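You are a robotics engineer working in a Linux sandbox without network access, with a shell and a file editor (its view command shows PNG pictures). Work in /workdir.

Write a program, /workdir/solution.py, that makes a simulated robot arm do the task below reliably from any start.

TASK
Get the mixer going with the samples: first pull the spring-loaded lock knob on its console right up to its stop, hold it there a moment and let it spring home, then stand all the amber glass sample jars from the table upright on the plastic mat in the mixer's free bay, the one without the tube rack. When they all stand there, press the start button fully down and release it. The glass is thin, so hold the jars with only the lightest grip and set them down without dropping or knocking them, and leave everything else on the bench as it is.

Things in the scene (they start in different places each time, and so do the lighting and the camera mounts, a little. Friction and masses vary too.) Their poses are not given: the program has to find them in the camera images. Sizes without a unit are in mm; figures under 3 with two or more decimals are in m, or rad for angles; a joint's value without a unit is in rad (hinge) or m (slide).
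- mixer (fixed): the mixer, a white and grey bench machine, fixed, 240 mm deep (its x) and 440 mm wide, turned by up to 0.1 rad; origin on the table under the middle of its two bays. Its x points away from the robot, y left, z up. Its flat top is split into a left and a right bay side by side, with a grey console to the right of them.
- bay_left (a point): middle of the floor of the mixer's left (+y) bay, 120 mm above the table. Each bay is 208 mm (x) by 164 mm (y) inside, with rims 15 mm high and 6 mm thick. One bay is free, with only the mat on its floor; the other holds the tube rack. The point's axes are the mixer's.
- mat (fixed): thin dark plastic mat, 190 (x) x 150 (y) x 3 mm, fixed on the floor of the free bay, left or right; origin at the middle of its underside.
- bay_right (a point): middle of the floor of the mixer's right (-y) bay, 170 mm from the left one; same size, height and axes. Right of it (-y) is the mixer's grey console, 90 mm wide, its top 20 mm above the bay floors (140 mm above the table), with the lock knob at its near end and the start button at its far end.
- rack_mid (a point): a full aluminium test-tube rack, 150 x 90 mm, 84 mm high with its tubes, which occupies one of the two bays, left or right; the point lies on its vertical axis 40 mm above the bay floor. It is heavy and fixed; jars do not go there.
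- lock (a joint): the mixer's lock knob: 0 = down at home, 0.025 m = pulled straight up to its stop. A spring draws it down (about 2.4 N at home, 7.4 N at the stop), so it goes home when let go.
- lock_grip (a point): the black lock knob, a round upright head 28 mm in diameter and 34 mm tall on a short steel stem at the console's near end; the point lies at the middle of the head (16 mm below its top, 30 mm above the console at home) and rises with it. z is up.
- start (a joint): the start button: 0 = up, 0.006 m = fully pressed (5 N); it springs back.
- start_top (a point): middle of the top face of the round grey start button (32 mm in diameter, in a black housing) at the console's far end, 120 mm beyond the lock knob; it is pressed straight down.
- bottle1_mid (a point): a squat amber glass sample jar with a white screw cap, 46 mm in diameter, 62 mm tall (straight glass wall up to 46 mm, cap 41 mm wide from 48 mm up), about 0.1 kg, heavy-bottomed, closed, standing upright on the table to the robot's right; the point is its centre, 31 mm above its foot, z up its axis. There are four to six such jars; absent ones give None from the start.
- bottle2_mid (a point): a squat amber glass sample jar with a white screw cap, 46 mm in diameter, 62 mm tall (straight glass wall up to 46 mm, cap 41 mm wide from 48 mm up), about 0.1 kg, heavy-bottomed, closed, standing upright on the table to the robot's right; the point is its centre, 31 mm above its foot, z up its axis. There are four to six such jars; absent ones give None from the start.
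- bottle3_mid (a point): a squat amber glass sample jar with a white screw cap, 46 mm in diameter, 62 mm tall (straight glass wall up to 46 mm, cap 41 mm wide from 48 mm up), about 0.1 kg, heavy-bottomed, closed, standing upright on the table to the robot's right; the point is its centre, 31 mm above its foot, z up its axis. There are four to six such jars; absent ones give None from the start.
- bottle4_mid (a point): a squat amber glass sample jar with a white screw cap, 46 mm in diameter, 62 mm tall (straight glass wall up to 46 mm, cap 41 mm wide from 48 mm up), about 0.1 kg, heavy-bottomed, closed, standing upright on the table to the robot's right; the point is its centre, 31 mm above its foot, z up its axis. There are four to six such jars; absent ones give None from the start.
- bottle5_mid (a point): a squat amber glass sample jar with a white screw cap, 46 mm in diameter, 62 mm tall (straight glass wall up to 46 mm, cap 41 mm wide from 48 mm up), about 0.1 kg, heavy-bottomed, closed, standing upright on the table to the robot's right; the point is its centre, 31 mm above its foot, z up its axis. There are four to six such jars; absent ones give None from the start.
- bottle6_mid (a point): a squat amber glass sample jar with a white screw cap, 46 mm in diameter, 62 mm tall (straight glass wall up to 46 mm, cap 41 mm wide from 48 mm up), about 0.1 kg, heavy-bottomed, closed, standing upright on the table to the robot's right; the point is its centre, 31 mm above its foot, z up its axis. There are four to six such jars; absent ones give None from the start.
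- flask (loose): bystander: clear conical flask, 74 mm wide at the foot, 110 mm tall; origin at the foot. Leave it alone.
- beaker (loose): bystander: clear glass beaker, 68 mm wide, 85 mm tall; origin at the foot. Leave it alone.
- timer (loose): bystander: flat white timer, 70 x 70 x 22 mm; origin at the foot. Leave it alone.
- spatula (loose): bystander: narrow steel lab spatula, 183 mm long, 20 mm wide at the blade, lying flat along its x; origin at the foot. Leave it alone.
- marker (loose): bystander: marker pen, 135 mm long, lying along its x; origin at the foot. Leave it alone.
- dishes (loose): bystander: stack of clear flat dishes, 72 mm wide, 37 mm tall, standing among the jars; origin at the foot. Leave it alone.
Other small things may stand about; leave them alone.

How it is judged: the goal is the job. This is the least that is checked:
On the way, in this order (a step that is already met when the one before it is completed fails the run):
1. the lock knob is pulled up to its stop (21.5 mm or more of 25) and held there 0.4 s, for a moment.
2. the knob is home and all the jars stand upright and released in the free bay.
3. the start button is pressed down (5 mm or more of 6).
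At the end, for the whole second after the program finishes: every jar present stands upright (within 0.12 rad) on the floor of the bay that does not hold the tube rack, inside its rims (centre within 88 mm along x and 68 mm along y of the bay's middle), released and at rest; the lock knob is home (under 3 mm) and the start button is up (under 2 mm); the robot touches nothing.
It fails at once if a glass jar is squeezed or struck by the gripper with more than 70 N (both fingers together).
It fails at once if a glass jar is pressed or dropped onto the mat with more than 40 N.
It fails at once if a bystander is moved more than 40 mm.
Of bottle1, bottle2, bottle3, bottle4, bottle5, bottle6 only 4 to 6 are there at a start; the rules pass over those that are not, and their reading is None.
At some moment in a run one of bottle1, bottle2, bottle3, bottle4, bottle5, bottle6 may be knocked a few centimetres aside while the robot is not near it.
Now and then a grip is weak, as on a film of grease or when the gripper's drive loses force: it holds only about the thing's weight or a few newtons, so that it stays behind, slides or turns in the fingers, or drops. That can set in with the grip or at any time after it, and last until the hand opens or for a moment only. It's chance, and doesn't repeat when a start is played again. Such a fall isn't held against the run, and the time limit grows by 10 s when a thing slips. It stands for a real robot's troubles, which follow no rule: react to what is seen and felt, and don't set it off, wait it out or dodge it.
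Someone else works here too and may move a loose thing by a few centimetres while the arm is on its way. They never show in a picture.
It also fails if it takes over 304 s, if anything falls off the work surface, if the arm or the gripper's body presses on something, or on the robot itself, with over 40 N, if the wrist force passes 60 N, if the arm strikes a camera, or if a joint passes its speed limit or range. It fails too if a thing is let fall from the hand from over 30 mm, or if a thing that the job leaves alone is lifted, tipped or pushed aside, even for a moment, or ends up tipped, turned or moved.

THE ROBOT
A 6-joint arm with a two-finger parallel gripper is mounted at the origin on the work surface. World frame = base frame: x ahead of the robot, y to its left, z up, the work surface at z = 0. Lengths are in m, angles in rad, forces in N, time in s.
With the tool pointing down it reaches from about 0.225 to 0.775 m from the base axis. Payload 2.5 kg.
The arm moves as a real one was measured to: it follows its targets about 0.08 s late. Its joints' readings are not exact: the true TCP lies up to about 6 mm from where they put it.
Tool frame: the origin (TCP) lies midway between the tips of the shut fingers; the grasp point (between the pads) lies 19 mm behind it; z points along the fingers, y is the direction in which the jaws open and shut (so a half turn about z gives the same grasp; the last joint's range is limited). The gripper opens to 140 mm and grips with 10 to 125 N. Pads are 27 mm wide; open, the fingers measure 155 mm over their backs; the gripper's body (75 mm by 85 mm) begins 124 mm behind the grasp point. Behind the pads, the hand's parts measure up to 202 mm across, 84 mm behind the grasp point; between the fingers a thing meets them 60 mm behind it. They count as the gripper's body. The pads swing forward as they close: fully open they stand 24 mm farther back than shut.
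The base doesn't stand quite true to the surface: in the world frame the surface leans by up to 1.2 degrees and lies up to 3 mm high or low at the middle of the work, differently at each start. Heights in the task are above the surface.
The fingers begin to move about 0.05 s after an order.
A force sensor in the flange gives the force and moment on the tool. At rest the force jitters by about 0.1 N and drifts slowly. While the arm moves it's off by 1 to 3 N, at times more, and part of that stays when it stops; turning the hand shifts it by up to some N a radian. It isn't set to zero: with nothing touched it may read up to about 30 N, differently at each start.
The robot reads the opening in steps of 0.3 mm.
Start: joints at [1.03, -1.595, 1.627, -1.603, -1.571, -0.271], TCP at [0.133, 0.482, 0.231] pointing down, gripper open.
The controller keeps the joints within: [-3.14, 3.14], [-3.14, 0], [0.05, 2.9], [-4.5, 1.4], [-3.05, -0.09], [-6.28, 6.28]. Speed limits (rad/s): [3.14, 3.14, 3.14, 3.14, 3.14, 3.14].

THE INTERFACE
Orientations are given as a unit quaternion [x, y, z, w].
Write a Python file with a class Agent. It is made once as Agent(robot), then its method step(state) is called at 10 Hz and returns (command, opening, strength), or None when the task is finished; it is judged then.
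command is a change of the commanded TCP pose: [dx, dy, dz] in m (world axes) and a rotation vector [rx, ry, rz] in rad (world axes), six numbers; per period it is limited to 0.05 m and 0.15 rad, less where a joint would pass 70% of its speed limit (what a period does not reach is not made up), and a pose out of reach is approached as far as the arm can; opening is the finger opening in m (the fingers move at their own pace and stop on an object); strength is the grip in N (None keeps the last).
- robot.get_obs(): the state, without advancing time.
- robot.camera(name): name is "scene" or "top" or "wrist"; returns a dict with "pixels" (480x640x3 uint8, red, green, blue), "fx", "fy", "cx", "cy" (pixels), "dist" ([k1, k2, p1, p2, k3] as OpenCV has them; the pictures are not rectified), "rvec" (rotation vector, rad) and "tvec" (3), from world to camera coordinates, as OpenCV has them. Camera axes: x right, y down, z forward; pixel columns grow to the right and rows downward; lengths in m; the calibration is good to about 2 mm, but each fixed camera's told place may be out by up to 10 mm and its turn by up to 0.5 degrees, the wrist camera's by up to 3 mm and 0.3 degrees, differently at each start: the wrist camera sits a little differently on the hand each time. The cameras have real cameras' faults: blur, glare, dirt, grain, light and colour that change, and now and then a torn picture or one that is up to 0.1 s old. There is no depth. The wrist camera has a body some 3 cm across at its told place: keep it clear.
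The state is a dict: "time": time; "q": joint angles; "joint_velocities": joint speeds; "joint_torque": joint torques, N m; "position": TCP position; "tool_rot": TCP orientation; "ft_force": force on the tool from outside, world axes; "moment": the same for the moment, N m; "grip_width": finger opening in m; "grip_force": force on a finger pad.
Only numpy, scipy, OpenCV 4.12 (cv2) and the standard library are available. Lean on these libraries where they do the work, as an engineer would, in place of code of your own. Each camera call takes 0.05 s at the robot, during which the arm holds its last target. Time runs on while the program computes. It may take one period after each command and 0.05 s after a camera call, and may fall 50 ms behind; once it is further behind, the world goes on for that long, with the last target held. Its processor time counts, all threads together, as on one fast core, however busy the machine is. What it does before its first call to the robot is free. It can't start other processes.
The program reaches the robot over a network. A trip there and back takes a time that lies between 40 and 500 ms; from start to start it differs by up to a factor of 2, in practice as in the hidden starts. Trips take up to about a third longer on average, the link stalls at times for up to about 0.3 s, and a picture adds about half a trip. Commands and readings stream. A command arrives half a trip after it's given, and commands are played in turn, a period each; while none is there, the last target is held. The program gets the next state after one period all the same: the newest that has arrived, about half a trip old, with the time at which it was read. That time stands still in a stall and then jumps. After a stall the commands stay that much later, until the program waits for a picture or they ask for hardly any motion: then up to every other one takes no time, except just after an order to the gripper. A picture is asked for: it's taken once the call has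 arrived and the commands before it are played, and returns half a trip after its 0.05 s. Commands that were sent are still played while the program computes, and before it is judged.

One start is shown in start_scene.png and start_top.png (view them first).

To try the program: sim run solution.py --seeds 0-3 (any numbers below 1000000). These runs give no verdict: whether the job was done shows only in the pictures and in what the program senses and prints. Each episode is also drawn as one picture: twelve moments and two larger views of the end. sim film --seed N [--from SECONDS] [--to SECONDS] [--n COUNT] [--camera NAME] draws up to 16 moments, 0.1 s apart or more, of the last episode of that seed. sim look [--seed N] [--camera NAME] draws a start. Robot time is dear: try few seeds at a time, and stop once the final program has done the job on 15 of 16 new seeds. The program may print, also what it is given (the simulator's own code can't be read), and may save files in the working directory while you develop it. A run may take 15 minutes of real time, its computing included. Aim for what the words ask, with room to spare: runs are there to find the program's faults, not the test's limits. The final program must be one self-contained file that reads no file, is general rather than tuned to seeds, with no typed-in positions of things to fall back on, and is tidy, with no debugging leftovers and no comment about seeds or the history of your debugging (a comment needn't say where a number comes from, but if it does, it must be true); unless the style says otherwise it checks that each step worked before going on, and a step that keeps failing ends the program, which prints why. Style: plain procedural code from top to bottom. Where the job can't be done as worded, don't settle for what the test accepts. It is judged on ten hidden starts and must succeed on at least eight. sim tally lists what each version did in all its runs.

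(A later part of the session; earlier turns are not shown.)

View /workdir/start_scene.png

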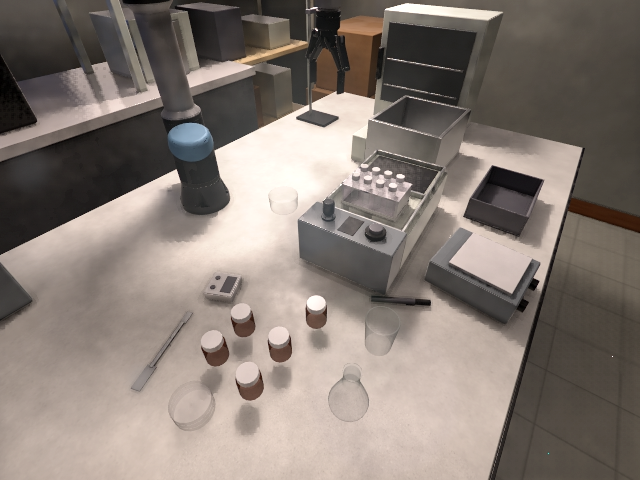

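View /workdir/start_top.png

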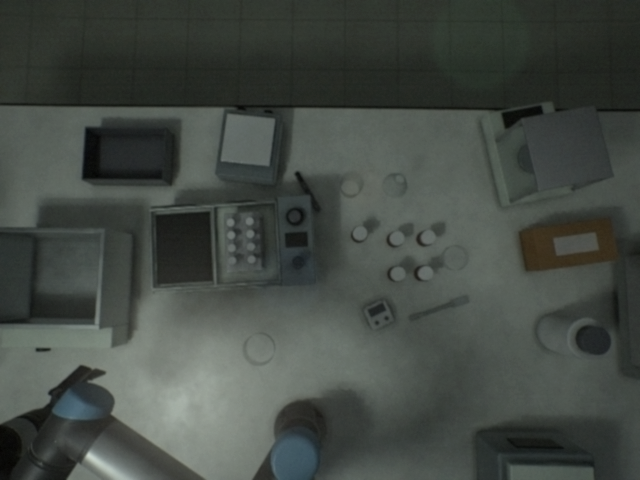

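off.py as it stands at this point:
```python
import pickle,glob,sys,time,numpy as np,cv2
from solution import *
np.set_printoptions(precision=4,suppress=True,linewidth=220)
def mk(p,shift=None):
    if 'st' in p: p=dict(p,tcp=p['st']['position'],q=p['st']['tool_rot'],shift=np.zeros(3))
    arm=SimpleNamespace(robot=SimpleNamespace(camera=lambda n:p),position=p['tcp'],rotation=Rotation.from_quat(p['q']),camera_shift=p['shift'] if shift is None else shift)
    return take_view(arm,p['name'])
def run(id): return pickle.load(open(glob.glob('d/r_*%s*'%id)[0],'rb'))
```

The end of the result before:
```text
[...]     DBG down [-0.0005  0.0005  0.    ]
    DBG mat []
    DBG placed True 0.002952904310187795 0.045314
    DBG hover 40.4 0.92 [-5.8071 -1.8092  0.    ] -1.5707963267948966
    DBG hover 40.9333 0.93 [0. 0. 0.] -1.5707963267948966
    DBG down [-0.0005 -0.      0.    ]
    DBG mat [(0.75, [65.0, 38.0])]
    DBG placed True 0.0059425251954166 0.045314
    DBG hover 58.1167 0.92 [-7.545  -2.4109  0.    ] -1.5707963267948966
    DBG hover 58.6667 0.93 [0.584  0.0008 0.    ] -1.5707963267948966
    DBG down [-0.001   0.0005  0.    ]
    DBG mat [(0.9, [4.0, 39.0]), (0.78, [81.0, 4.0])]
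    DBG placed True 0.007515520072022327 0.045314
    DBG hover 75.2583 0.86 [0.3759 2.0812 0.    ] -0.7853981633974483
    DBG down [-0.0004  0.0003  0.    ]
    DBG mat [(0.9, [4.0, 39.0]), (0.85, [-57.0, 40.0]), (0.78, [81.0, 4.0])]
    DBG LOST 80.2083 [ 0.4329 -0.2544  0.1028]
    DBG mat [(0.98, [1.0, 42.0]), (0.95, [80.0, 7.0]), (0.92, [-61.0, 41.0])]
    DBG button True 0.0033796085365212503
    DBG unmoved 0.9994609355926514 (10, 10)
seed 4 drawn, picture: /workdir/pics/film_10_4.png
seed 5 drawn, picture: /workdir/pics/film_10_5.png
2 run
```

View /workdir/pics/film_10_5.png

```bash
cd /workdir; cat > lg.py <<'E'
from off import *
P,L=run(sys.argv[1])
for a,b in zip(sys.argv[2::2],sys.argv[3::2]):
  print()
  for st,p,op in L:
    if float(a)<=st['time']<=float(b): print('%.2f cz %.1f z %.1f'%(st['time'],p[2]*1e3,st['position'][2]*1e3),st['position'][:2].round(3),st['ft_force'].round(1),'op %.0f w %.1f gf %.1f'%(op*1e3,st['grip_width']*1e3,st['grip_force']))
E
cat > sh.py <<'E'
from off import *
P,L=run(sys.argv[1]);a,b=map(float,sys.argv[2:4])
ims=[]
for p in P:
    if a<=p['t']<=b and (len(sys.argv)<5 or p['name'] in sys.argv[4]):
        im=p['pixels'][...,::-1];im=np.clip(im*(210/np.percentile(im,95)),0,255).astype('u1').copy();cv2.putText(im,'%.1f'%p['t'],(5,20),0,.7,(0,255,255),2);ims.append(im)
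ims=ims[:16];c=3 if len(ims)<10 else 4
while len(ims)%c: ims.append(ims[0]*0)
cv2.imwrite('a.png',np.vstack([np.hstack(ims[i:i+c]) for i in range(0,len(ims),c)]))
E
python3 lg.py 9678 10.5 17.5 28 29.5 34.5 38 77 81 89.5 94; python3 lg.py 9726 114.5 119;  python3 sh.py 9726 9 40
```

View /workdir/a.png

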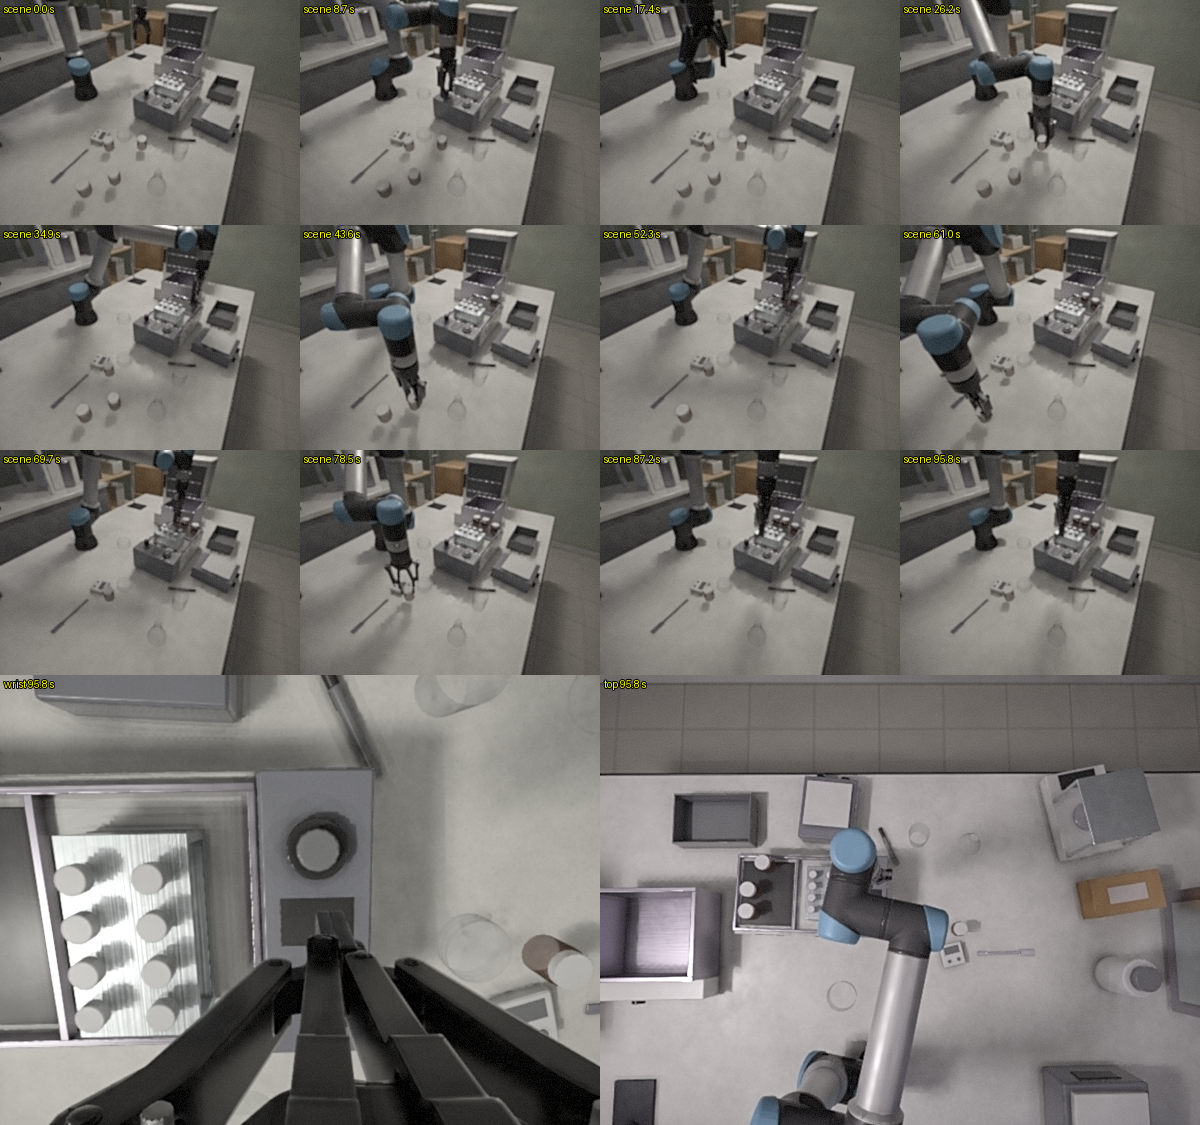

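```text

10.57 cz 167.8 z 160.5 [0.468 0.019] [  8.7 -14.4  -7.2] op 18 w 26.7 gf 24.7
10.67 cz 171.6 z 163.0 [0.468 0.019] [  9.1 -14.5  -8. ] op 18 w 26.7 gf 24.7
10.77 cz 175.2 z 166.3 [0.468 0.019] [  9.2 -15.   -8.4] op 18 w 26.7 gf 24.6
10.88 cz 178.2 z 170.3 [0.468 0.019] [  9.1 -16.1  -9.4] op 18 w 26.7 gf 24.6
10.97 cz 180.1 z 173.6 [0.468 0.019] [  9.4 -15.7  -9.8] op 18 w 26.7 gf 24.6
11.07 cz 180.7 z 176.7 [0.468 0.019] [ 10.  -15.9 -10.5] op 18 w 26.7 gf 24.6
11.17 cz 180.7 z 178.9 [0.468 0.019] [  9.5 -16.1 -11.3] op 18 w 26.7 gf 24.6
11.28 cz 181.0 z 180.1 [0.468 0.019] [ 10.1 -16.5 -11.4] op 18 w 26.7 gf 24.6
11.37 cz 181.3 z 180.2 [0.468 0.019] [ 10.4 -16.7 -11.9] op 18 w 26.7 gf 24.6
11.47 cz 181.6 z 180.5 [0.468 0.019] [ 10.3 -16.3 -11.4] op 18 w 26.7 gf 24.6
11.57 cz 181.9 z 180.8 [0.468 0.019] [ 10.5 -16.5 -11.9] op 18 w 26.7 gf 24.6
11.67 cz 182.2 z 181.1 [0.468 0.019] [ 10.4 -16.3 -11.4] op 18 w 26.7 gf 24.6
11.77 cz 182.5 z 181.4 [0.468 0.019] [  9.5 -16.4 -11.7] op 18 w 26.7 gf 24.6
11.87 cz 182.8 z 181.6 [0.468 0.019] [  9.5 -16.9 -11.6] op 18 w 26.7 gf 24.6
11.97 cz 183.1 z 182.0 [0.468 0.019] [  9.6 -16.7 -11.6] op 18 w 26.7 gf 24.6
12.07 cz 183.4 z 182.2 [0.468 0.019] [ 10.  -16.8 -12. ] op 18 w 26.7 gf 24.6
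12.17 cz 183.7 z 182.5 [0.468 0.019] [ 10.1 -16.9 -12. ] op 18 w 26.7 gf 24.6
12.27 cz 184.0 z 182.8 [0.468 0.019] [ 10.2 -16.7 -11.7] op 18 w 26.7 gf 24.6
12.37 cz 184.3 z 183.1 [0.468 0.019] [  9.9 -17.  -12.1] op 18 w 26.7 gf 24.6
12.47 cz 184.6 z 183.4 [0.468 0.019] [ 10.4 -16.7 -12.5] op 18 w 26.7 gf 24.6
12.57 cz 184.9 z 183.7 [0.468 0.019] [  9.7 -17.1 -12.3] op 18 w 26.7 gf 24.6
12.67 cz 185.2 z 184.0 [0.468 0.019] [  9.7 -17.7 -12.1] op 18 w 26.7 gf 24.6
12.77 cz 185.5 z 184.2 [0.468 0.019] [ 10.6 -17.6 -14.8] op 18 w 26.7 gf 24.7
12.87 cz 185.5 z 184.3 [0.468 0.019] [ 12.2 -17.5 -18.6] op 18 w 26.7 gf 24.9
12.97 cz 185.5 z 184.4 [0.468 0.019] [ 13.8 -17.8 -22.5] op 18 w 26.4 gf 25.0
13.07 cz 185.5 z 184.4 [0.468 0.019] [ 13.7 -17.8 -22.3] op 18 w 26.4 gf 25.0
13.17 cz 185.5 z 184.4 [0.468 0.019] [ 13.8 -17.7 -22.2] op 18 w 26.4 gf 25.0
13.27 cz 185.5 z 184.4 [0.468 0.019] [ 13.7 -17.8 -22.4] op 18 w 26.4 gf 25.0
13.38 cz 185.5 z 184.4 [0.468 0.019] [ 13.7 -17.7 -22.5] op 18 w 26.4 gf 25.0
13.47 cz 185.5 z 184.4 [0.468 0.019] [ 13.9 -18.1 -22.2] op 18 w 26.4 gf 25.0
13.57 cz 185.5 z 184.4 [0.468 0.019] [ 13.7 -17.8 -22.3] op 18 w 26.4 gf 25.0
13.67 cz 185.5 z 184.4 [0.468 0.019] [ 13.8 -17.8 -22.4] op 18 w 26.4 gf 25.0
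13.77 cz 185.5 z 184.4 [0.468 0.019] [ 13.6 -17.9 -22.5] op 18 w 26.4 gf 25.0
13.88 cz 185.5 z 184.4 [0.468 0.019] [ 13.7 -18.  -22.6] op 43 w 26.4 gf 25.0
13.97 cz 185.5 z 184.4 [0.468 0.019] [ 13.7 -17.8 -22.2] op 64 w 26.4 gf 25.0
14.07 cz 185.5 z 185.3 [0.468 0.018] [  6.5 -21.7  -4.4] op 64 w 42.5 gf 0.0
14.17 cz 185.5 z 185.5 [0.468 0.018] [  6.5 -21.1  -4.2] op 64 w 62.5 gf 0.0
14.27 cz 185.5 z 185.5 [0.468 0.018] [  6.6 -21.4  -4.3] op 64 w 63.9 gf 0.0
14.38 cz 190.7 z 185.5 [0.468 0.018] [  6.5 -21.1  -4.4] op 64 w 63.9 gf 0.0
14.47 cz 203.1 z 185.6 [0.468 0.018] [  6.8 -21.4  -5.2] op 64 w 63.9 gf 0.0
14.57 cz 215.6 z 189.6 [0.468 0.018] [  7.1 -21.2  -5.5] op 64 w 63.9 gf 0.0
14.67 cz 220.7 z 198.9 [0.468 0.018] [  6.1 -21.1  -4.5] op 64 w 63.9 gf 0.0
14.77 cz 220.7 z 211.2 [0.468 0.018] [  6.4 -20.9  -2.2] op 64 w 63.9 gf 0.0
14.87 cz 220.7 z 218.9 [0.468 0.018] [  6.8 -21.1  -2.5] op 64 w 63.9 gf 0.0
14.97 cz 220.7 z 220.7 [0.468 0.018] [  6.2 -21.1  -3.6] op 64 w 63.9 gf 0.0
15.07 cz 225.4 z 220.7 [0.468 0.018] [  5.9 -21.4  -3.9] op 140 w 63.9 gf 0.0
15.57 cz 237.7 z 221.0 [0.468 0.018] [  6.1 -20.9  -5.2] op 140 w 64.8 gf 0.0
15.67 cz 253.0 z 224.4 [0.468 0.018] [  6.9 -22.1  -5.7] op 140 w 86.5 gf 0.0
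15.77 cz 265.3 z 234.7 [0.468 0.018] [  6.4 -21.1  -5.3] op 140 w 111.5 gf 0.0
15.87 cz 270.0 z 249.0 [0.468 0.018] [  7.2 -22.9  -2.9] op 140 w 136.5 gf 0.0
15.97 cz 271.0 z 262.8 [0.468 0.018] [  6.1 -22.   -2.3] op 140 w 140.1 gf 0.0
16.07 cz 274.0 z 269.0 [0.468 0.018] [  6.7 -20.6  -3.3] op 140 w 140.1 gf 0.0
16.17 cz 278.8 z 270.8 [0.468 0.016] [  7.2 -20.5  -5.2] op 140 w 140.1 gf 0.0
16.27 cz 285.0 z 273.1 [0.467 0.008] [  7.1 -19.6  -4.1] op 140 w 140.1 gf 0.0
16.37 cz 292.2 z 277.2 [ 0.465 -0.007] [  6.9 -18.9  -4.5] op 140 w 140.1 gf 0.0
16.47 cz 300.0 z 283.0 [ 0.463 -0.027] [  8.9 -19.6  -3.9] op 140 w 140.1 gf 0.0
16.57 cz 307.8 z 290.5 [ 0.46  -0.053] [  7.9 -19.4  -6.8] op 140 w 140.1 gf 0.0
16.67 cz 315.0 z 297.4 [ 0.457 -0.078] [  6.7 -20.5  -4.4] op 140 w 140.1 gf 0.0
16.77 cz 321.2 z 305.2 [ 0.454 -0.105] [  5.3 -21.1  -2.5] op 140 w 140.1 gf 0.0
16.87 cz 326.0 z 312.6 [ 0.45  -0.131] [  5.8 -22.1  -4.4] op 140 w 140.1 gf 0.0
16.97 cz 329.0 z 319.1 [ 0.448 -0.153] [  8.1 -21.3  -2.5] op 140 w 140.1 gf 0.0
17.07 cz 330.0 z 324.3 [ 0.445 -0.172] [  7.2 -21.8  -2.9] op 140 w 140.1 gf 0.0
17.17 cz 330.0 z 327.9 [ 0.444 -0.184] [  8.4 -21.7  -3.4] op 140 w 140.1 gf 0.0
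17.27 cz 330.0 z 329.6 [ 0.443 -0.19 ] [  7.5 -21.6  -3.2] op 140 w 140.1 gf 0.0
17.37 cz 330.0 z 329.9 [ 0.443 -0.192] [  6.3 -20.5  -3.8] op 140 w 140.1 gf 0.0
17.48 cz 330.0 z 330.0 [ 0.443 -0.192] [  6.4 -20.4  -4.3] op 140 w 140.1 gf 0.0

28.01 cz 215.6 z 167.9 [ 0.559 -0.168] [  6.1 -24.2  -3.8] op 34 w 45.3 gf 10.0
28.10 cz 231.7 z 188.5 [ 0.559 -0.168] [  5.8 -24.2  -4.2] op 34 w 45.3 gf 10.0
28.20 cz 243.8 z 208.9 [ 0.559 -0.168] [  7.  -23.2  -4.3] op 34 w 45.3 gf 10.0
28.31 cz 251.2 z 227.5 [ 0.559 -0.168] [  7.  -23.7  -5.1] op 34 w 45.3 gf 10.0
28.40 cz 253.7 z 239.6 [ 0.559 -0.168] [  7.3 -24.2  -4.5] op 34 w 45.3 gf 10.0
28.51 cz 253.7 z 249.1 [ 0.559 -0.168] [  5.7 -24.3  -4.3] op 34 w 45.3 gf 10.0
28.61 cz 253.7 z 253.0 [ 0.559 -0.168] [  5.6 -24.1  -4.4] op 34 w 45.3 gf 10.0
28.70 cz 253.7 z 253.7 [ 0.559 -0.166] [  5.1 -24.6  -4.8] op 34 w 45.3 gf 10.0
28.80 cz 253.7 z 253.6 [ 0.559 -0.163] [  4.5 -25.1  -5.4] op 34 w 45.3 gf 10.0
28.90 cz 253.7 z 253.6 [ 0.56  -0.156] [  5.  -25.2  -5.7] op 34 w 45.3 gf 10.0
29.01 cz 253.7 z 253.6 [ 0.561 -0.144] [  6.7 -25.   -5. ] op 34 w 45.3 gf 10.0
29.11 cz 253.7 z 253.6 [ 0.562 -0.131] [  6.1 -25.1  -5.8] op 34 w 45.3 gf 10.0
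29.20 cz 253.7 z 253.6 [ 0.563 -0.116] [  6.7 -25.6  -4.8] op 34 w 45.3 gf 10.0
29.30 cz 253.7 z 253.6 [ 0.565 -0.097] [  5.6 -24.6  -5. ] op 34 w 45.3 gf 10.0
29.40 cz 253.7 z 253.6 [ 0.567 -0.076] [  6.9 -26.   -5.7] op 34 w 45.3 gf 10.0
29.50 cz 253.7 z 253.6 [ 0.569 -0.053] [  6.  -23.   -5.2] op 34 w 45.3 gf 10.0

34.50 cz 155.1 z 157.2 [0.604 0.358] [  6.8 -20.8  -4.6] op 34 w 45.3 gf 10.0
34.60 cz 154.3 z 156.3 [0.604 0.358] [  6.7 -20.8  -4.6] op 34 w 45.3 gf 10.0
34.71 cz 154.3 z 155.8 [0.604 0.359] [  5.2 -21.2   0.9] op 40 w 45.3 gf 10.4
34.80 cz 154.3 z 155.7 [0.604 0.359] [  4.9 -21.9   5.8] op 46 w 45.3 gf 10.8
34.91 cz 154.3 z 155.6 [0.604 0.359] [  4.2 -22.3   8.1] op 52 w 45.3 gf 10.9
35.00 cz 154.3 z 155.3 [0.604 0.359] [  6.1 -21.7   0.7] op 58 w 46.1 gf 3.3
35.10 cz 154.3 z 154.6 [0.604 0.358] [  6.1 -20.7  -4.1] op 58 w 51.7 gf 0.0
35.20 cz 154.3 z 154.3 [0.604 0.358] [  6.7 -21.1  -4. ] op 58 w 57.5 gf 0.0
35.30 cz 154.3 z 154.3 [0.604 0.358] [  6.8 -21.2  -4.1] op 58 w 58.1 gf 0.0
35.40 cz 158.5 z 154.2 [0.604 0.359] [  6.6 -21.   -4. ] op 58 w 58.1 gf 0.0
35.50 cz 170.2 z 154.3 [0.604 0.358] [  7.  -21.   -3.9] op 58 w 58.1 gf 0.0
35.61 cz 187.1 z 155.7 [0.604 0.358] [  6.8 -21.2  -4.3] op 58 w 58.1 gf 0.0
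35.70 cz 205.9 z 161.5 [0.604 0.358] [  6.4 -21.1  -4.2] op 58 w 58.1 gf 0.0
35.80 cz 222.8 z 174.4 [0.604 0.358] [  7.2 -21.2  -5.6] op 58 w 58.1 gf 0.0
35.90 cz 234.5 z 191.7 [0.604 0.359] [  8.2 -20.6  -4.9] op 58 w 58.1 gf 0.0
36.00 cz 238.7 z 210.0 [0.604 0.359] [  6.5 -22.1  -4.4] op 58 w 58.1 gf 0.0
36.10 cz 238.7 z 225.6 [0.604 0.359] [  7.5 -20.7  -4.1] op 64 w 58.1 gf 0.0
36.20 cz 238.7 z 235.4 [0.604 0.359] [  7.3 -21.3  -3.2] op 64 w 58.1 gf 0.0
36.30 cz 238.7 z 238.7 [0.604 0.358] [  6.8 -20.1  -3.1] op 64 w 63.7 gf 0.0
36.41 cz 238.7 z 238.7 [0.603 0.354] [  7.7 -21.1  -4.1] op 64 w 63.9 gf 0.0
36.50 cz 238.7 z 238.6 [0.603 0.347] [  7.2 -21.2  -3.9] op 64 w 63.9 gf 0.0
36.60 cz 238.7 z 238.7 [0.602 0.336] [  6.5 -21.5  -2.7] op 64 w 63.9 gf 0.0
36.70 cz 238.7 z 238.7 [0.602 0.321] [  6.9 -20.4  -3.4] op 64 w 63.9 gf 0.0
36.80 cz 238.7 z 238.7 [0.601 0.302] [  5.7 -23.3  -3.9] op 64 w 63.9 gf 0.0
36.90 cz 238.7 z 238.7 [0.599 0.279] [  6.2 -20.9  -3.5] op 64 w 63.9 gf 0.0
37.00 cz 238.7 z 238.8 [0.598 0.253] [  7.9 -20.7  -3.7] op 64 w 63.9 gf 0.0
37.10 cz 238.7 z 238.8 [0.596 0.224] [  6.4 -22.1  -4.9] op 64 w 63.9 gf 0.0
37.19 cz 238.7 z 238.8 [0.595 0.195] [  6.5 -21.6  -2.1] op 64 w 63.9 gf 0.0
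37.19 cz 238.7 z 238.8 [0.595 0.195] [  6.5 -21.6  -2.1] op 64 w 63.9 gf 0.0
37.19 cz 238.7 z 238.8 [0.595 0.195] [  6.5 -21.6  -2.1] op 64 w 63.9 gf 0.0
37.50 cz 238.7 z 238.8 [0.591 0.132] [  7.9 -16.4  -3.7] op 64 w 63.9 gf 0.0
37.60 cz 238.7 z 238.7 [0.59  0.108] [  6.1 -19.7  -3.6] op 64 w 63.9 gf 0.0
37.71 cz 238.7 z 238.7 [0.588 0.068] [  6.1 -20.2  -3.1] op 64 w 63.9 gf 0.0
37.80 cz 238.7 z 238.7 [0.586 0.032] [  5.9 -22.2  -3.7] op 64 w 63.9 gf 0.0
37.90 cz 238.7 z 238.8 [ 0.583 -0.006] [  7.1 -20.9  -2.3] op 64 w 63.9 gf 0.0
38.00 cz 238.7 z 238.8 [ 0.581 -0.045] [  7.2 -20.6  -2.7] op 64 w 63.9 gf 0.0

77.18 cz 23.1 z 23.1 [ 0.433 -0.254] [  7.4 -22.7  -3.7] op 54 w 63.9 gf 0.0
77.28 cz 23.1 z 23.1 [ 0.433 -0.254] [  7.4 -22.5  -3.5] op 49 w 58.9 gf 0.0
77.38 cz 23.1 z 23.1 [ 0.433 -0.254] [  7.4 -22.8  -3.6] op 44 w 53.9 gf 0.0
77.49 cz 23.1 z 23.1 [ 0.433 -0.254] [  7.3 -22.4  -3.7] op 39 w 48.1 gf 0.0
77.58 cz 23.1 z 23.2 [ 0.433 -0.254] [  7.3 -22.   -1.9] op 34 w 45.3 gf 9.8
77.68 cz 23.1 z 23.2 [ 0.433 -0.254] [  7.5 -21.8  -1.9] op 34 w 45.3 gf 9.8
77.78 cz 23.1 z 23.2 [ 0.433 -0.254] [  7.8 -21.9  -4. ] op 34 w 45.9 gf 5.2
77.89 cz 23.1 z 23.1 [ 0.433 -0.254] [  7.6 -22.   -3.6] op 34 w 45.9 gf 3.4
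77.98 cz 25.6 z 23.1 [ 0.433 -0.254] [  7.7 -21.9  -3.7] op 34 w 45.9 gf 3.3
78.21 cz 33.1 z 23.2 [ 0.433 -0.254] [  7.7 -22.3  -4.1] op 34 w 45.9 gf 3.3
78.31 cz 45.1 z 25.1 [ 0.433 -0.254] [  6.3 -22.3  -4.5] op 34 w 45.9 gf 0.8
78.42 cz 61.3 z 32.0 [ 0.433 -0.254] [  6.8 -21.4  -5.1] op 34 w 45.3 gf 2.9
78.51 cz 80.8 z 42.1 [ 0.433 -0.254] [  7.1 -22.7  -4. ] op 34 w 43.9 gf 3.5
78.61 cz 102.8 z 56.5 [ 0.433 -0.255] [  6.7 -21.3  -1.1] op 34 w 40.6 gf 2.7
78.71 cz 102.8 z 65.8 [ 0.433 -0.254] [  5.8 -23.1  -5.1] op 34 w 34.2 gf 0.0
78.81 cz 102.8 z 84.4 [ 0.433 -0.254] [  6.6 -22.7  -4.9] op 34 w 33.9 gf 0.0
78.91 cz 102.8 z 101.2 [ 0.434 -0.255] [  7.4 -22.9  -1.6] op 34 w 33.9 gf 0.0
79.01 cz 102.8 z 103.0 [ 0.433 -0.255] [  6.8 -22.9  -4.2] op 34 w 33.9 gf 0.0
79.11 cz 102.8 z 102.9 [ 0.433 -0.254] [  7.2 -22.9  -4.1] op 34 w 33.9 gf 0.0
79.21 cz 102.8 z 102.8 [ 0.433 -0.254] [  6.9 -22.9  -4.2] op 34 w 33.9 gf 0.0
79.31 cz 102.8 z 102.8 [ 0.433 -0.254] [  7.1 -22.8  -3.8] op 34 w 33.9 gf 0.0
79.41 cz 102.8 z 102.8 [ 0.433 -0.254] [  7.  -22.9  -3.8] op 34 w 33.9 gf 0.0
79.51 cz 102.8 z 102.8 [ 0.433 -0.254] [  7.1 -22.9  -3.9] op 34 w 33.9 gf 0.0
79.61 cz 102.8 z 102.8 [ 0.433 -0.254] [  7.3 -23.1  -4. ] op 34 w 33.9 gf 0.0
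79.71 cz 102.8 z 102.8 [ 0.433 -0.254] [  7.  -22.7  -3.9] op 34 w 33.9 gf 0.0
79.82 cz 102.8 z 102.8 [ 0.433 -0.254] [  7.1 -22.8  -4.1] op 34 w 33.9 gf 0.0
79.91 cz 102.8 z 102.8 [ 0.433 -0.254] [  7.  -23.   -3.8] op 34 w 33.9 gf 0.0
80.02 cz 102.8 z 102.8 [ 0.433 -0.254] [  6.9 -22.8  -3.8] op 34 w 33.9 gf 0.0
80.11 cz 102.8 z 102.8 [ 0.433 -0.254] [  7.  -23.   -4.1] op 34 w 33.9 gf 0.0
80.21 cz 107.5 z 102.8 [ 0.433 -0.254] [  6.8 -22.7  -4. ] op 34 w 33.9 gf 0.0
80.76 cz 121.2 z 102.9 [ 0.433 -0.254] [  6.7 -23.3  -5. ] op 34 w 33.9 gf 0.0
80.86 cz 142.1 z 106.6 [ 0.433 -0.254] [  6.7 -21.8  -5.2] op 34 w 33.9 gf 0.0
80.96 cz 167.7 z 117.9 [ 0.433 -0.254] [  6.2 -21.7  -5.3] op 34 w 33.9 gf 0.0

89.53 cz 165.3 z 166.3 [0.588 0.013] [  6.8 -21.2  -4. ] op 0 w 0.0 gf 0.0
89.64 cz 165.0 z 166.0 [0.588 0.013] [  6.5 -20.9  -3.6] op 0 w 0.0 gf 0.0
89.73 cz 164.7 z 165.7 [0.588 0.013] [  6.9 -20.6  -3.3] op 0 w 0.0 gf 0.0
89.83 cz 164.4 z 165.4 [0.588 0.013] [  6.9 -20.9  -3.3] op 0 w 0.0 gf 0.0
89.93 cz 164.1 z 165.1 [0.588 0.013] [  6.8 -20.9  -3.8] op 0 w 0.0 gf 0.0
90.03 cz 163.8 z 164.9 [0.588 0.013] [  6.3 -20.9  -2.2] op 0 w 0.0 gf 0.7
90.13 cz 163.5 z 164.6 [0.588 0.013] [  6.4 -20.9  -2. ] op 0 w 0.0 gf 0.7
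90.23 cz 163.2 z 164.3 [0.588 0.013] [  6.1 -20.7  -2.2] op 0 w 0.0 gf 0.8
90.33 cz 162.9 z 164.0 [0.588 0.013] [  5.8 -20.5  -1.7] op 0 w 0.0 gf 0.9
90.43 cz 162.6 z 163.7 [0.588 0.013] [  6.2 -20.4  -1.6] op 0 w 0.0 gf 1.0
90.53 cz 162.3 z 163.5 [0.588 0.013] [  5.9 -20.1  -1.6] op 0 w 0.0 gf 1.1
90.64 cz 162.0 z 163.2 [0.588 0.013] [  5.9 -20.2  -1.3] op 0 w 0.0 gf 1.2
90.73 cz 161.7 z 162.9 [0.588 0.013] [  6.  -20.3  -1.1] op 0 w 0.0 gf 1.2
90.83 cz 161.4 z 162.6 [0.588 0.013] [  6.  -20.   -1.1] op 0 w 0.0 gf 1.3
90.93 cz 161.1 z 162.3 [0.588 0.013] [  5.9 -20.5  -0.6] op 0 w 0.0 gf 1.4
91.04 cz 160.8 z 162.0 [0.588 0.013] [  6.  -20.3  -0.6] op 0 w 0.0 gf 1.5
91.13 cz 160.5 z 161.7 [0.588 0.013] [  5.6 -20.4  -0.3] op 0 w 0.0 gf 1.6
91.23 cz 160.2 z 161.5 [0.588 0.013] [  5.4 -20.3  -0.5] op 0 w 0.0 gf 1.6
91.33 cz 159.9 z 161.2 [0.588 0.013] [  4.9 -20.4  -0.4] op 0 w 0.0 gf 1.7
91.43 cz 159.6 z 160.9 [0.588 0.013] [  5.  -19.9  -0. ] op 0 w 0.0 gf 1.8
91.52 cz 159.3 z 160.6 [0.588 0.013] [  5.4 -20.    0.1] op 0 w 0.0 gf 1.9
91.52 cz 159.0 z 160.6 [0.588 0.013] [  5.4 -20.    0.1] op 0 w 0.0 gf 1.9
91.73 cz 158.7 z 160.0 [0.588 0.013] [  5.2 -20.2   0.5] op 0 w 0.0 gf 2.0
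91.83 cz 158.4 z 159.9 [0.588 0.013] [  4.9 -20.    0.5] op 0 w 0.0 gf 2.1
91.93 cz 158.1 z 159.6 [0.588 0.013] [  5.1 -19.7   0.8] op 0 w 0.0 gf 2.2
92.03 cz 157.8 z 159.3 [0.588 0.013] [  4.8 -20.2   0.7] op 0 w 0.0 gf 2.3
92.13 cz 157.5 z 159.0 [0.588 0.013] [  5.  -19.7   1.3] op 0 w 0.0 gf 2.3
92.23 cz 157.2 z 158.8 [0.588 0.013] [  3.6 -20.    2.8] op 0 w 0.0 gf 3.3
92.33 cz 157.2 z 158.7 [0.588 0.013] [  3.1 -20.1   5.6] op 0 w 0.0 gf 4.7
92.43 cz 157.2 z 158.6 [0.588 0.013] [  1.3 -20.    8.4] op 0 w 0.0 gf 6.1
92.54 cz 157.2 z 158.5 [0.588 0.013] [ -0.2 -19.6  11.9] op 0 w 0.0 gf 7.7
92.63 cz 157.2 z 158.5 [0.588 0.013] [ -0.1 -19.6  12.4] op 0 w 0.0 gf 8.0
92.73 cz 158.9 z 158.5 [0.588 0.013] [ -0.1 -19.8  12.3] op 0 w 0.0 gf 8.0
92.83 cz 163.8 z 158.5 [0.588 0.013] [ -0.2 -19.7  12.3] op 0 w 0.0 gf 8.0
92.93 cz 171.0 z 158.8 [0.588 0.013] [  3.2 -20.2   1.6] op 0 w 0.0 gf 2.7
93.03 cz 179.5 z 161.0 [0.588 0.013] [  4.5 -20.2  -1.8] op 0 w 0.0 gf 1.7
93.13 cz 188.1 z 166.4 [0.588 0.013] [  7.2 -20.7  -4.1] op 0 w 0.0 gf 0.0
93.23 cz 195.3 z 173.8 [0.588 0.013] [  6.  -21.2  -4.6] op 0 w 0.0 gf 0.0
93.33 cz 200.1 z 182.3 [0.588 0.013] [  6.9 -21.2  -4.3] op 0 w 0.0 gf 0.0
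93.43 cz 201.8 z 190.4 [0.588 0.013] [  7.  -21.2  -3.9] op 0 w 0.0 gf 0.0
93.54 cz 205.7 z 197.3 [0.588 0.013] [  6.8 -20.8  -4.9] op 0 w 0.0 gf 0.0
93.63 cz 215.7 z 200.6 [0.588 0.013] [  6.5 -21.4  -4.5] op 0 w 0.0 gf 0.0
93.73 cz 228.0 z 203.1 [0.587 0.013] [  7.  -20.2  -3.9] op 0 w 0.0 gf 0.0
93.83 cz 238.0 z 208.9 [0.581 0.013] [  6.5 -21.7  -3.6] op 0 w 0.0 gf 0.0
93.94 cz 241.8 z 220.7 [0.569 0.014] [  7.4 -22.4  -3.4] op 0 w 0.0 gf 0.0

114.52 cz 380.3 z 392.2 [0.502 0.15 ] [-20.    1.9  -5.8] op 0 w 139.0 gf 0.0
114.62 cz 366.1 z 389.5 [0.503 0.147] [-20.    3.1  -5.2] op 0 w 115.6 gf 0.0
114.72 cz 348.0 z 381.6 [0.507 0.14 ] [-19.7   3.6  -6.6] op 0 w 90.6 gf 0.0
114.81 cz 327.2 z 369.7 [0.511 0.13 ] [-19.2   1.9  -6.5] op 0 w 67.6 gf 0.0
114.91 cz 305.6 z 352.6 [0.518 0.116] [-18.1   2.4  -6.1] op 0 w 42.8 gf 0.0
115.02 cz 284.9 z 330.8 [0.527 0.097] [-20.2   2.4  -4.2] op 0 w 15.6 gf 0.0
115.11 cz 266.7 z 311.2 [0.535 0.08 ] [-20.2   1.3  -5.6] op 0 w 0.3 gf 0.0
115.21 cz 252.6 z 290.3 [0.543 0.062] [-19.3   0.2  -6.2] op 0 w 0.0 gf 0.0
115.32 cz 243.6 z 270.0 [0.55  0.045] [-19.3   0.4  -5.7] op 0 w 0.0 gf 0.0
115.41 cz 240.6 z 256.3 [0.556 0.033] [-19.8   1.6  -7.4] op 0 w 0.0 gf 0.0
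115.51 cz 240.6 z 246.0 [0.56  0.024] [-19.    0.5  -6.5] op 0 w 0.0 gf 0.0
115.61 cz 240.6 z 241.3 [0.562 0.02 ] [-19.6   0.6  -6.1] op 0 w 0.0 gf 0.0
115.72 cz 236.7 z 240.5 [0.562 0.019] [-19.3   1.6  -5.6] op 0 w 0.0 gf 0.0
115.92 cz 226.6 z 240.5 [0.562 0.019] [-19.8   1.9  -5.4] op 0 w 0.0 gf 0.0
116.03 cz 214.1 z 237.5 [0.565 0.02 ] [-20.8   1.8  -4.1] op 0 w 0.0 gf 0.0
116.12 cz 204.0 z 229.3 [0.573 0.02 ] [-19.7   2.2  -4.2] op 0 w 0.0 gf 0.0
116.23 cz 200.1 z 216.6 [0.585 0.021] [-20.    2.6  -6.4] op 0 w 0.0 gf 0.0
116.33 cz 197.8 z 206.0 [0.595 0.022] [-18.8   1.6  -7.6] op 0 w 0.0 gf 0.0
116.43 cz 191.4 z 200.7 [0.6   0.023] [-19.4   1.7  -6.4] op 0 w 0.0 gf 0.0
116.53 cz 182.6 z 197.8 [0.601 0.023] [-19.4   1.8  -5.2] op 0 w 0.0 gf 0.0
116.63 cz 173.9 z 192.4 [0.601 0.023] [-20.    1.3  -5.1] op 0 w 0.0 gf 0.0
116.72 cz 167.5 z 184.9 [0.601 0.023] [-19.4   1.6  -5.2] op 0 w 0.0 gf 0.0
116.83 cz 165.1 z 175.5 [0.601 0.023] [-20.1   2.1  -5.8] op 0 w 0.0 gf 0.0
116.93 cz 165.1 z 168.7 [0.601 0.023] [-19.5   1.5  -6.5] op 0 w 0.0 gf 0.0
117.03 cz 165.1 z 165.8 [0.601 0.023] [-19.7   2.2  -4. ] op 0 w 0.0 gf 0.8
117.12 cz 165.1 z 165.3 [0.601 0.023] [-20.7   2.   -3.5] op 0 w -0.0 gf 0.9
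117.23 cz 165.1 z 165.2 [0.601 0.023] [-20.8   2.2  -3.2] op 0 w -0.0 gf 0.9
117.33 cz 165.1 z 165.3 [0.601 0.023] [-20.6   1.8  -3.4] op 0 w -0.0 gf 0.9
117.42 cz 164.8 z 165.3 [0.601 0.023] [-20.7   2.1  -3.6] op 0 w -0.0 gf 0.9
117.53 cz 164.5 z 165.3 [0.601 0.023] [-20.7   1.9  -3.4] op 0 w -0.0 gf 0.9
117.63 cz 164.2 z 165.1 [0.601 0.023] [-20.4   1.9  -3.6] op 0 w -0.0 gf 1.0
117.72 cz 163.9 z 164.8 [0.601 0.023] [-20.5   1.5  -3.2] op 0 w -0.0 gf 1.1
117.83 cz 163.6 z 164.5 [0.601 0.023] [-21.    1.4  -3.3] op 0 w -0.0 gf 1.2
117.93 cz 163.3 z 164.2 [0.601 0.023] [-21.    1.8  -3.2] op 0 w -0.0 gf 1.3
118.03 cz 163.0 z 163.9 [0.601 0.023] [-20.3   1.6  -3. ] op 0 w -0.0 gf 1.3
118.13 cz 162.7 z 163.6 [0.601 0.023] [-20.8   1.4  -3.1] op 0 w -0.0 gf 1.4
118.21 cz 162.4 z 163.4 [0.601 0.023] [-20.8   1.2  -2.7] op 0 w -0.0 gf 1.5
118.33 cz 162.1 z 163.1 [0.601 0.023] [-21.    1.6  -2.5] op 0 w -0.0 gf 1.6
118.43 cz 161.8 z 162.8 [0.601 0.023] [-21.4   1.5  -2.1] op 0 w -0.0 gf 1.7
118.53 cz 161.5 z 162.5 [0.601 0.023] [-21.7   1.4  -2.1] op 0 w -0.0 gf 1.7
118.63 cz 161.2 z 162.2 [0.601 0.023] [-22.1   1.2  -2.2] op 0 w -0.0 gf 1.8
118.73 cz 160.9 z 161.9 [0.601 0.023] [-22.2   1.1  -1.8] op 0 w -0.0 gf 1.9
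118.83 cz 160.6 z 161.6 [0.601 0.023] [-22.3   1.1  -1.4] op 0 w -0.0 gf 2.0
118.93 cz 160.3 z 161.3 [0.601 0.023] [-22.2   1.3  -1.4] op 0 w -0.0 gf 2.1
```

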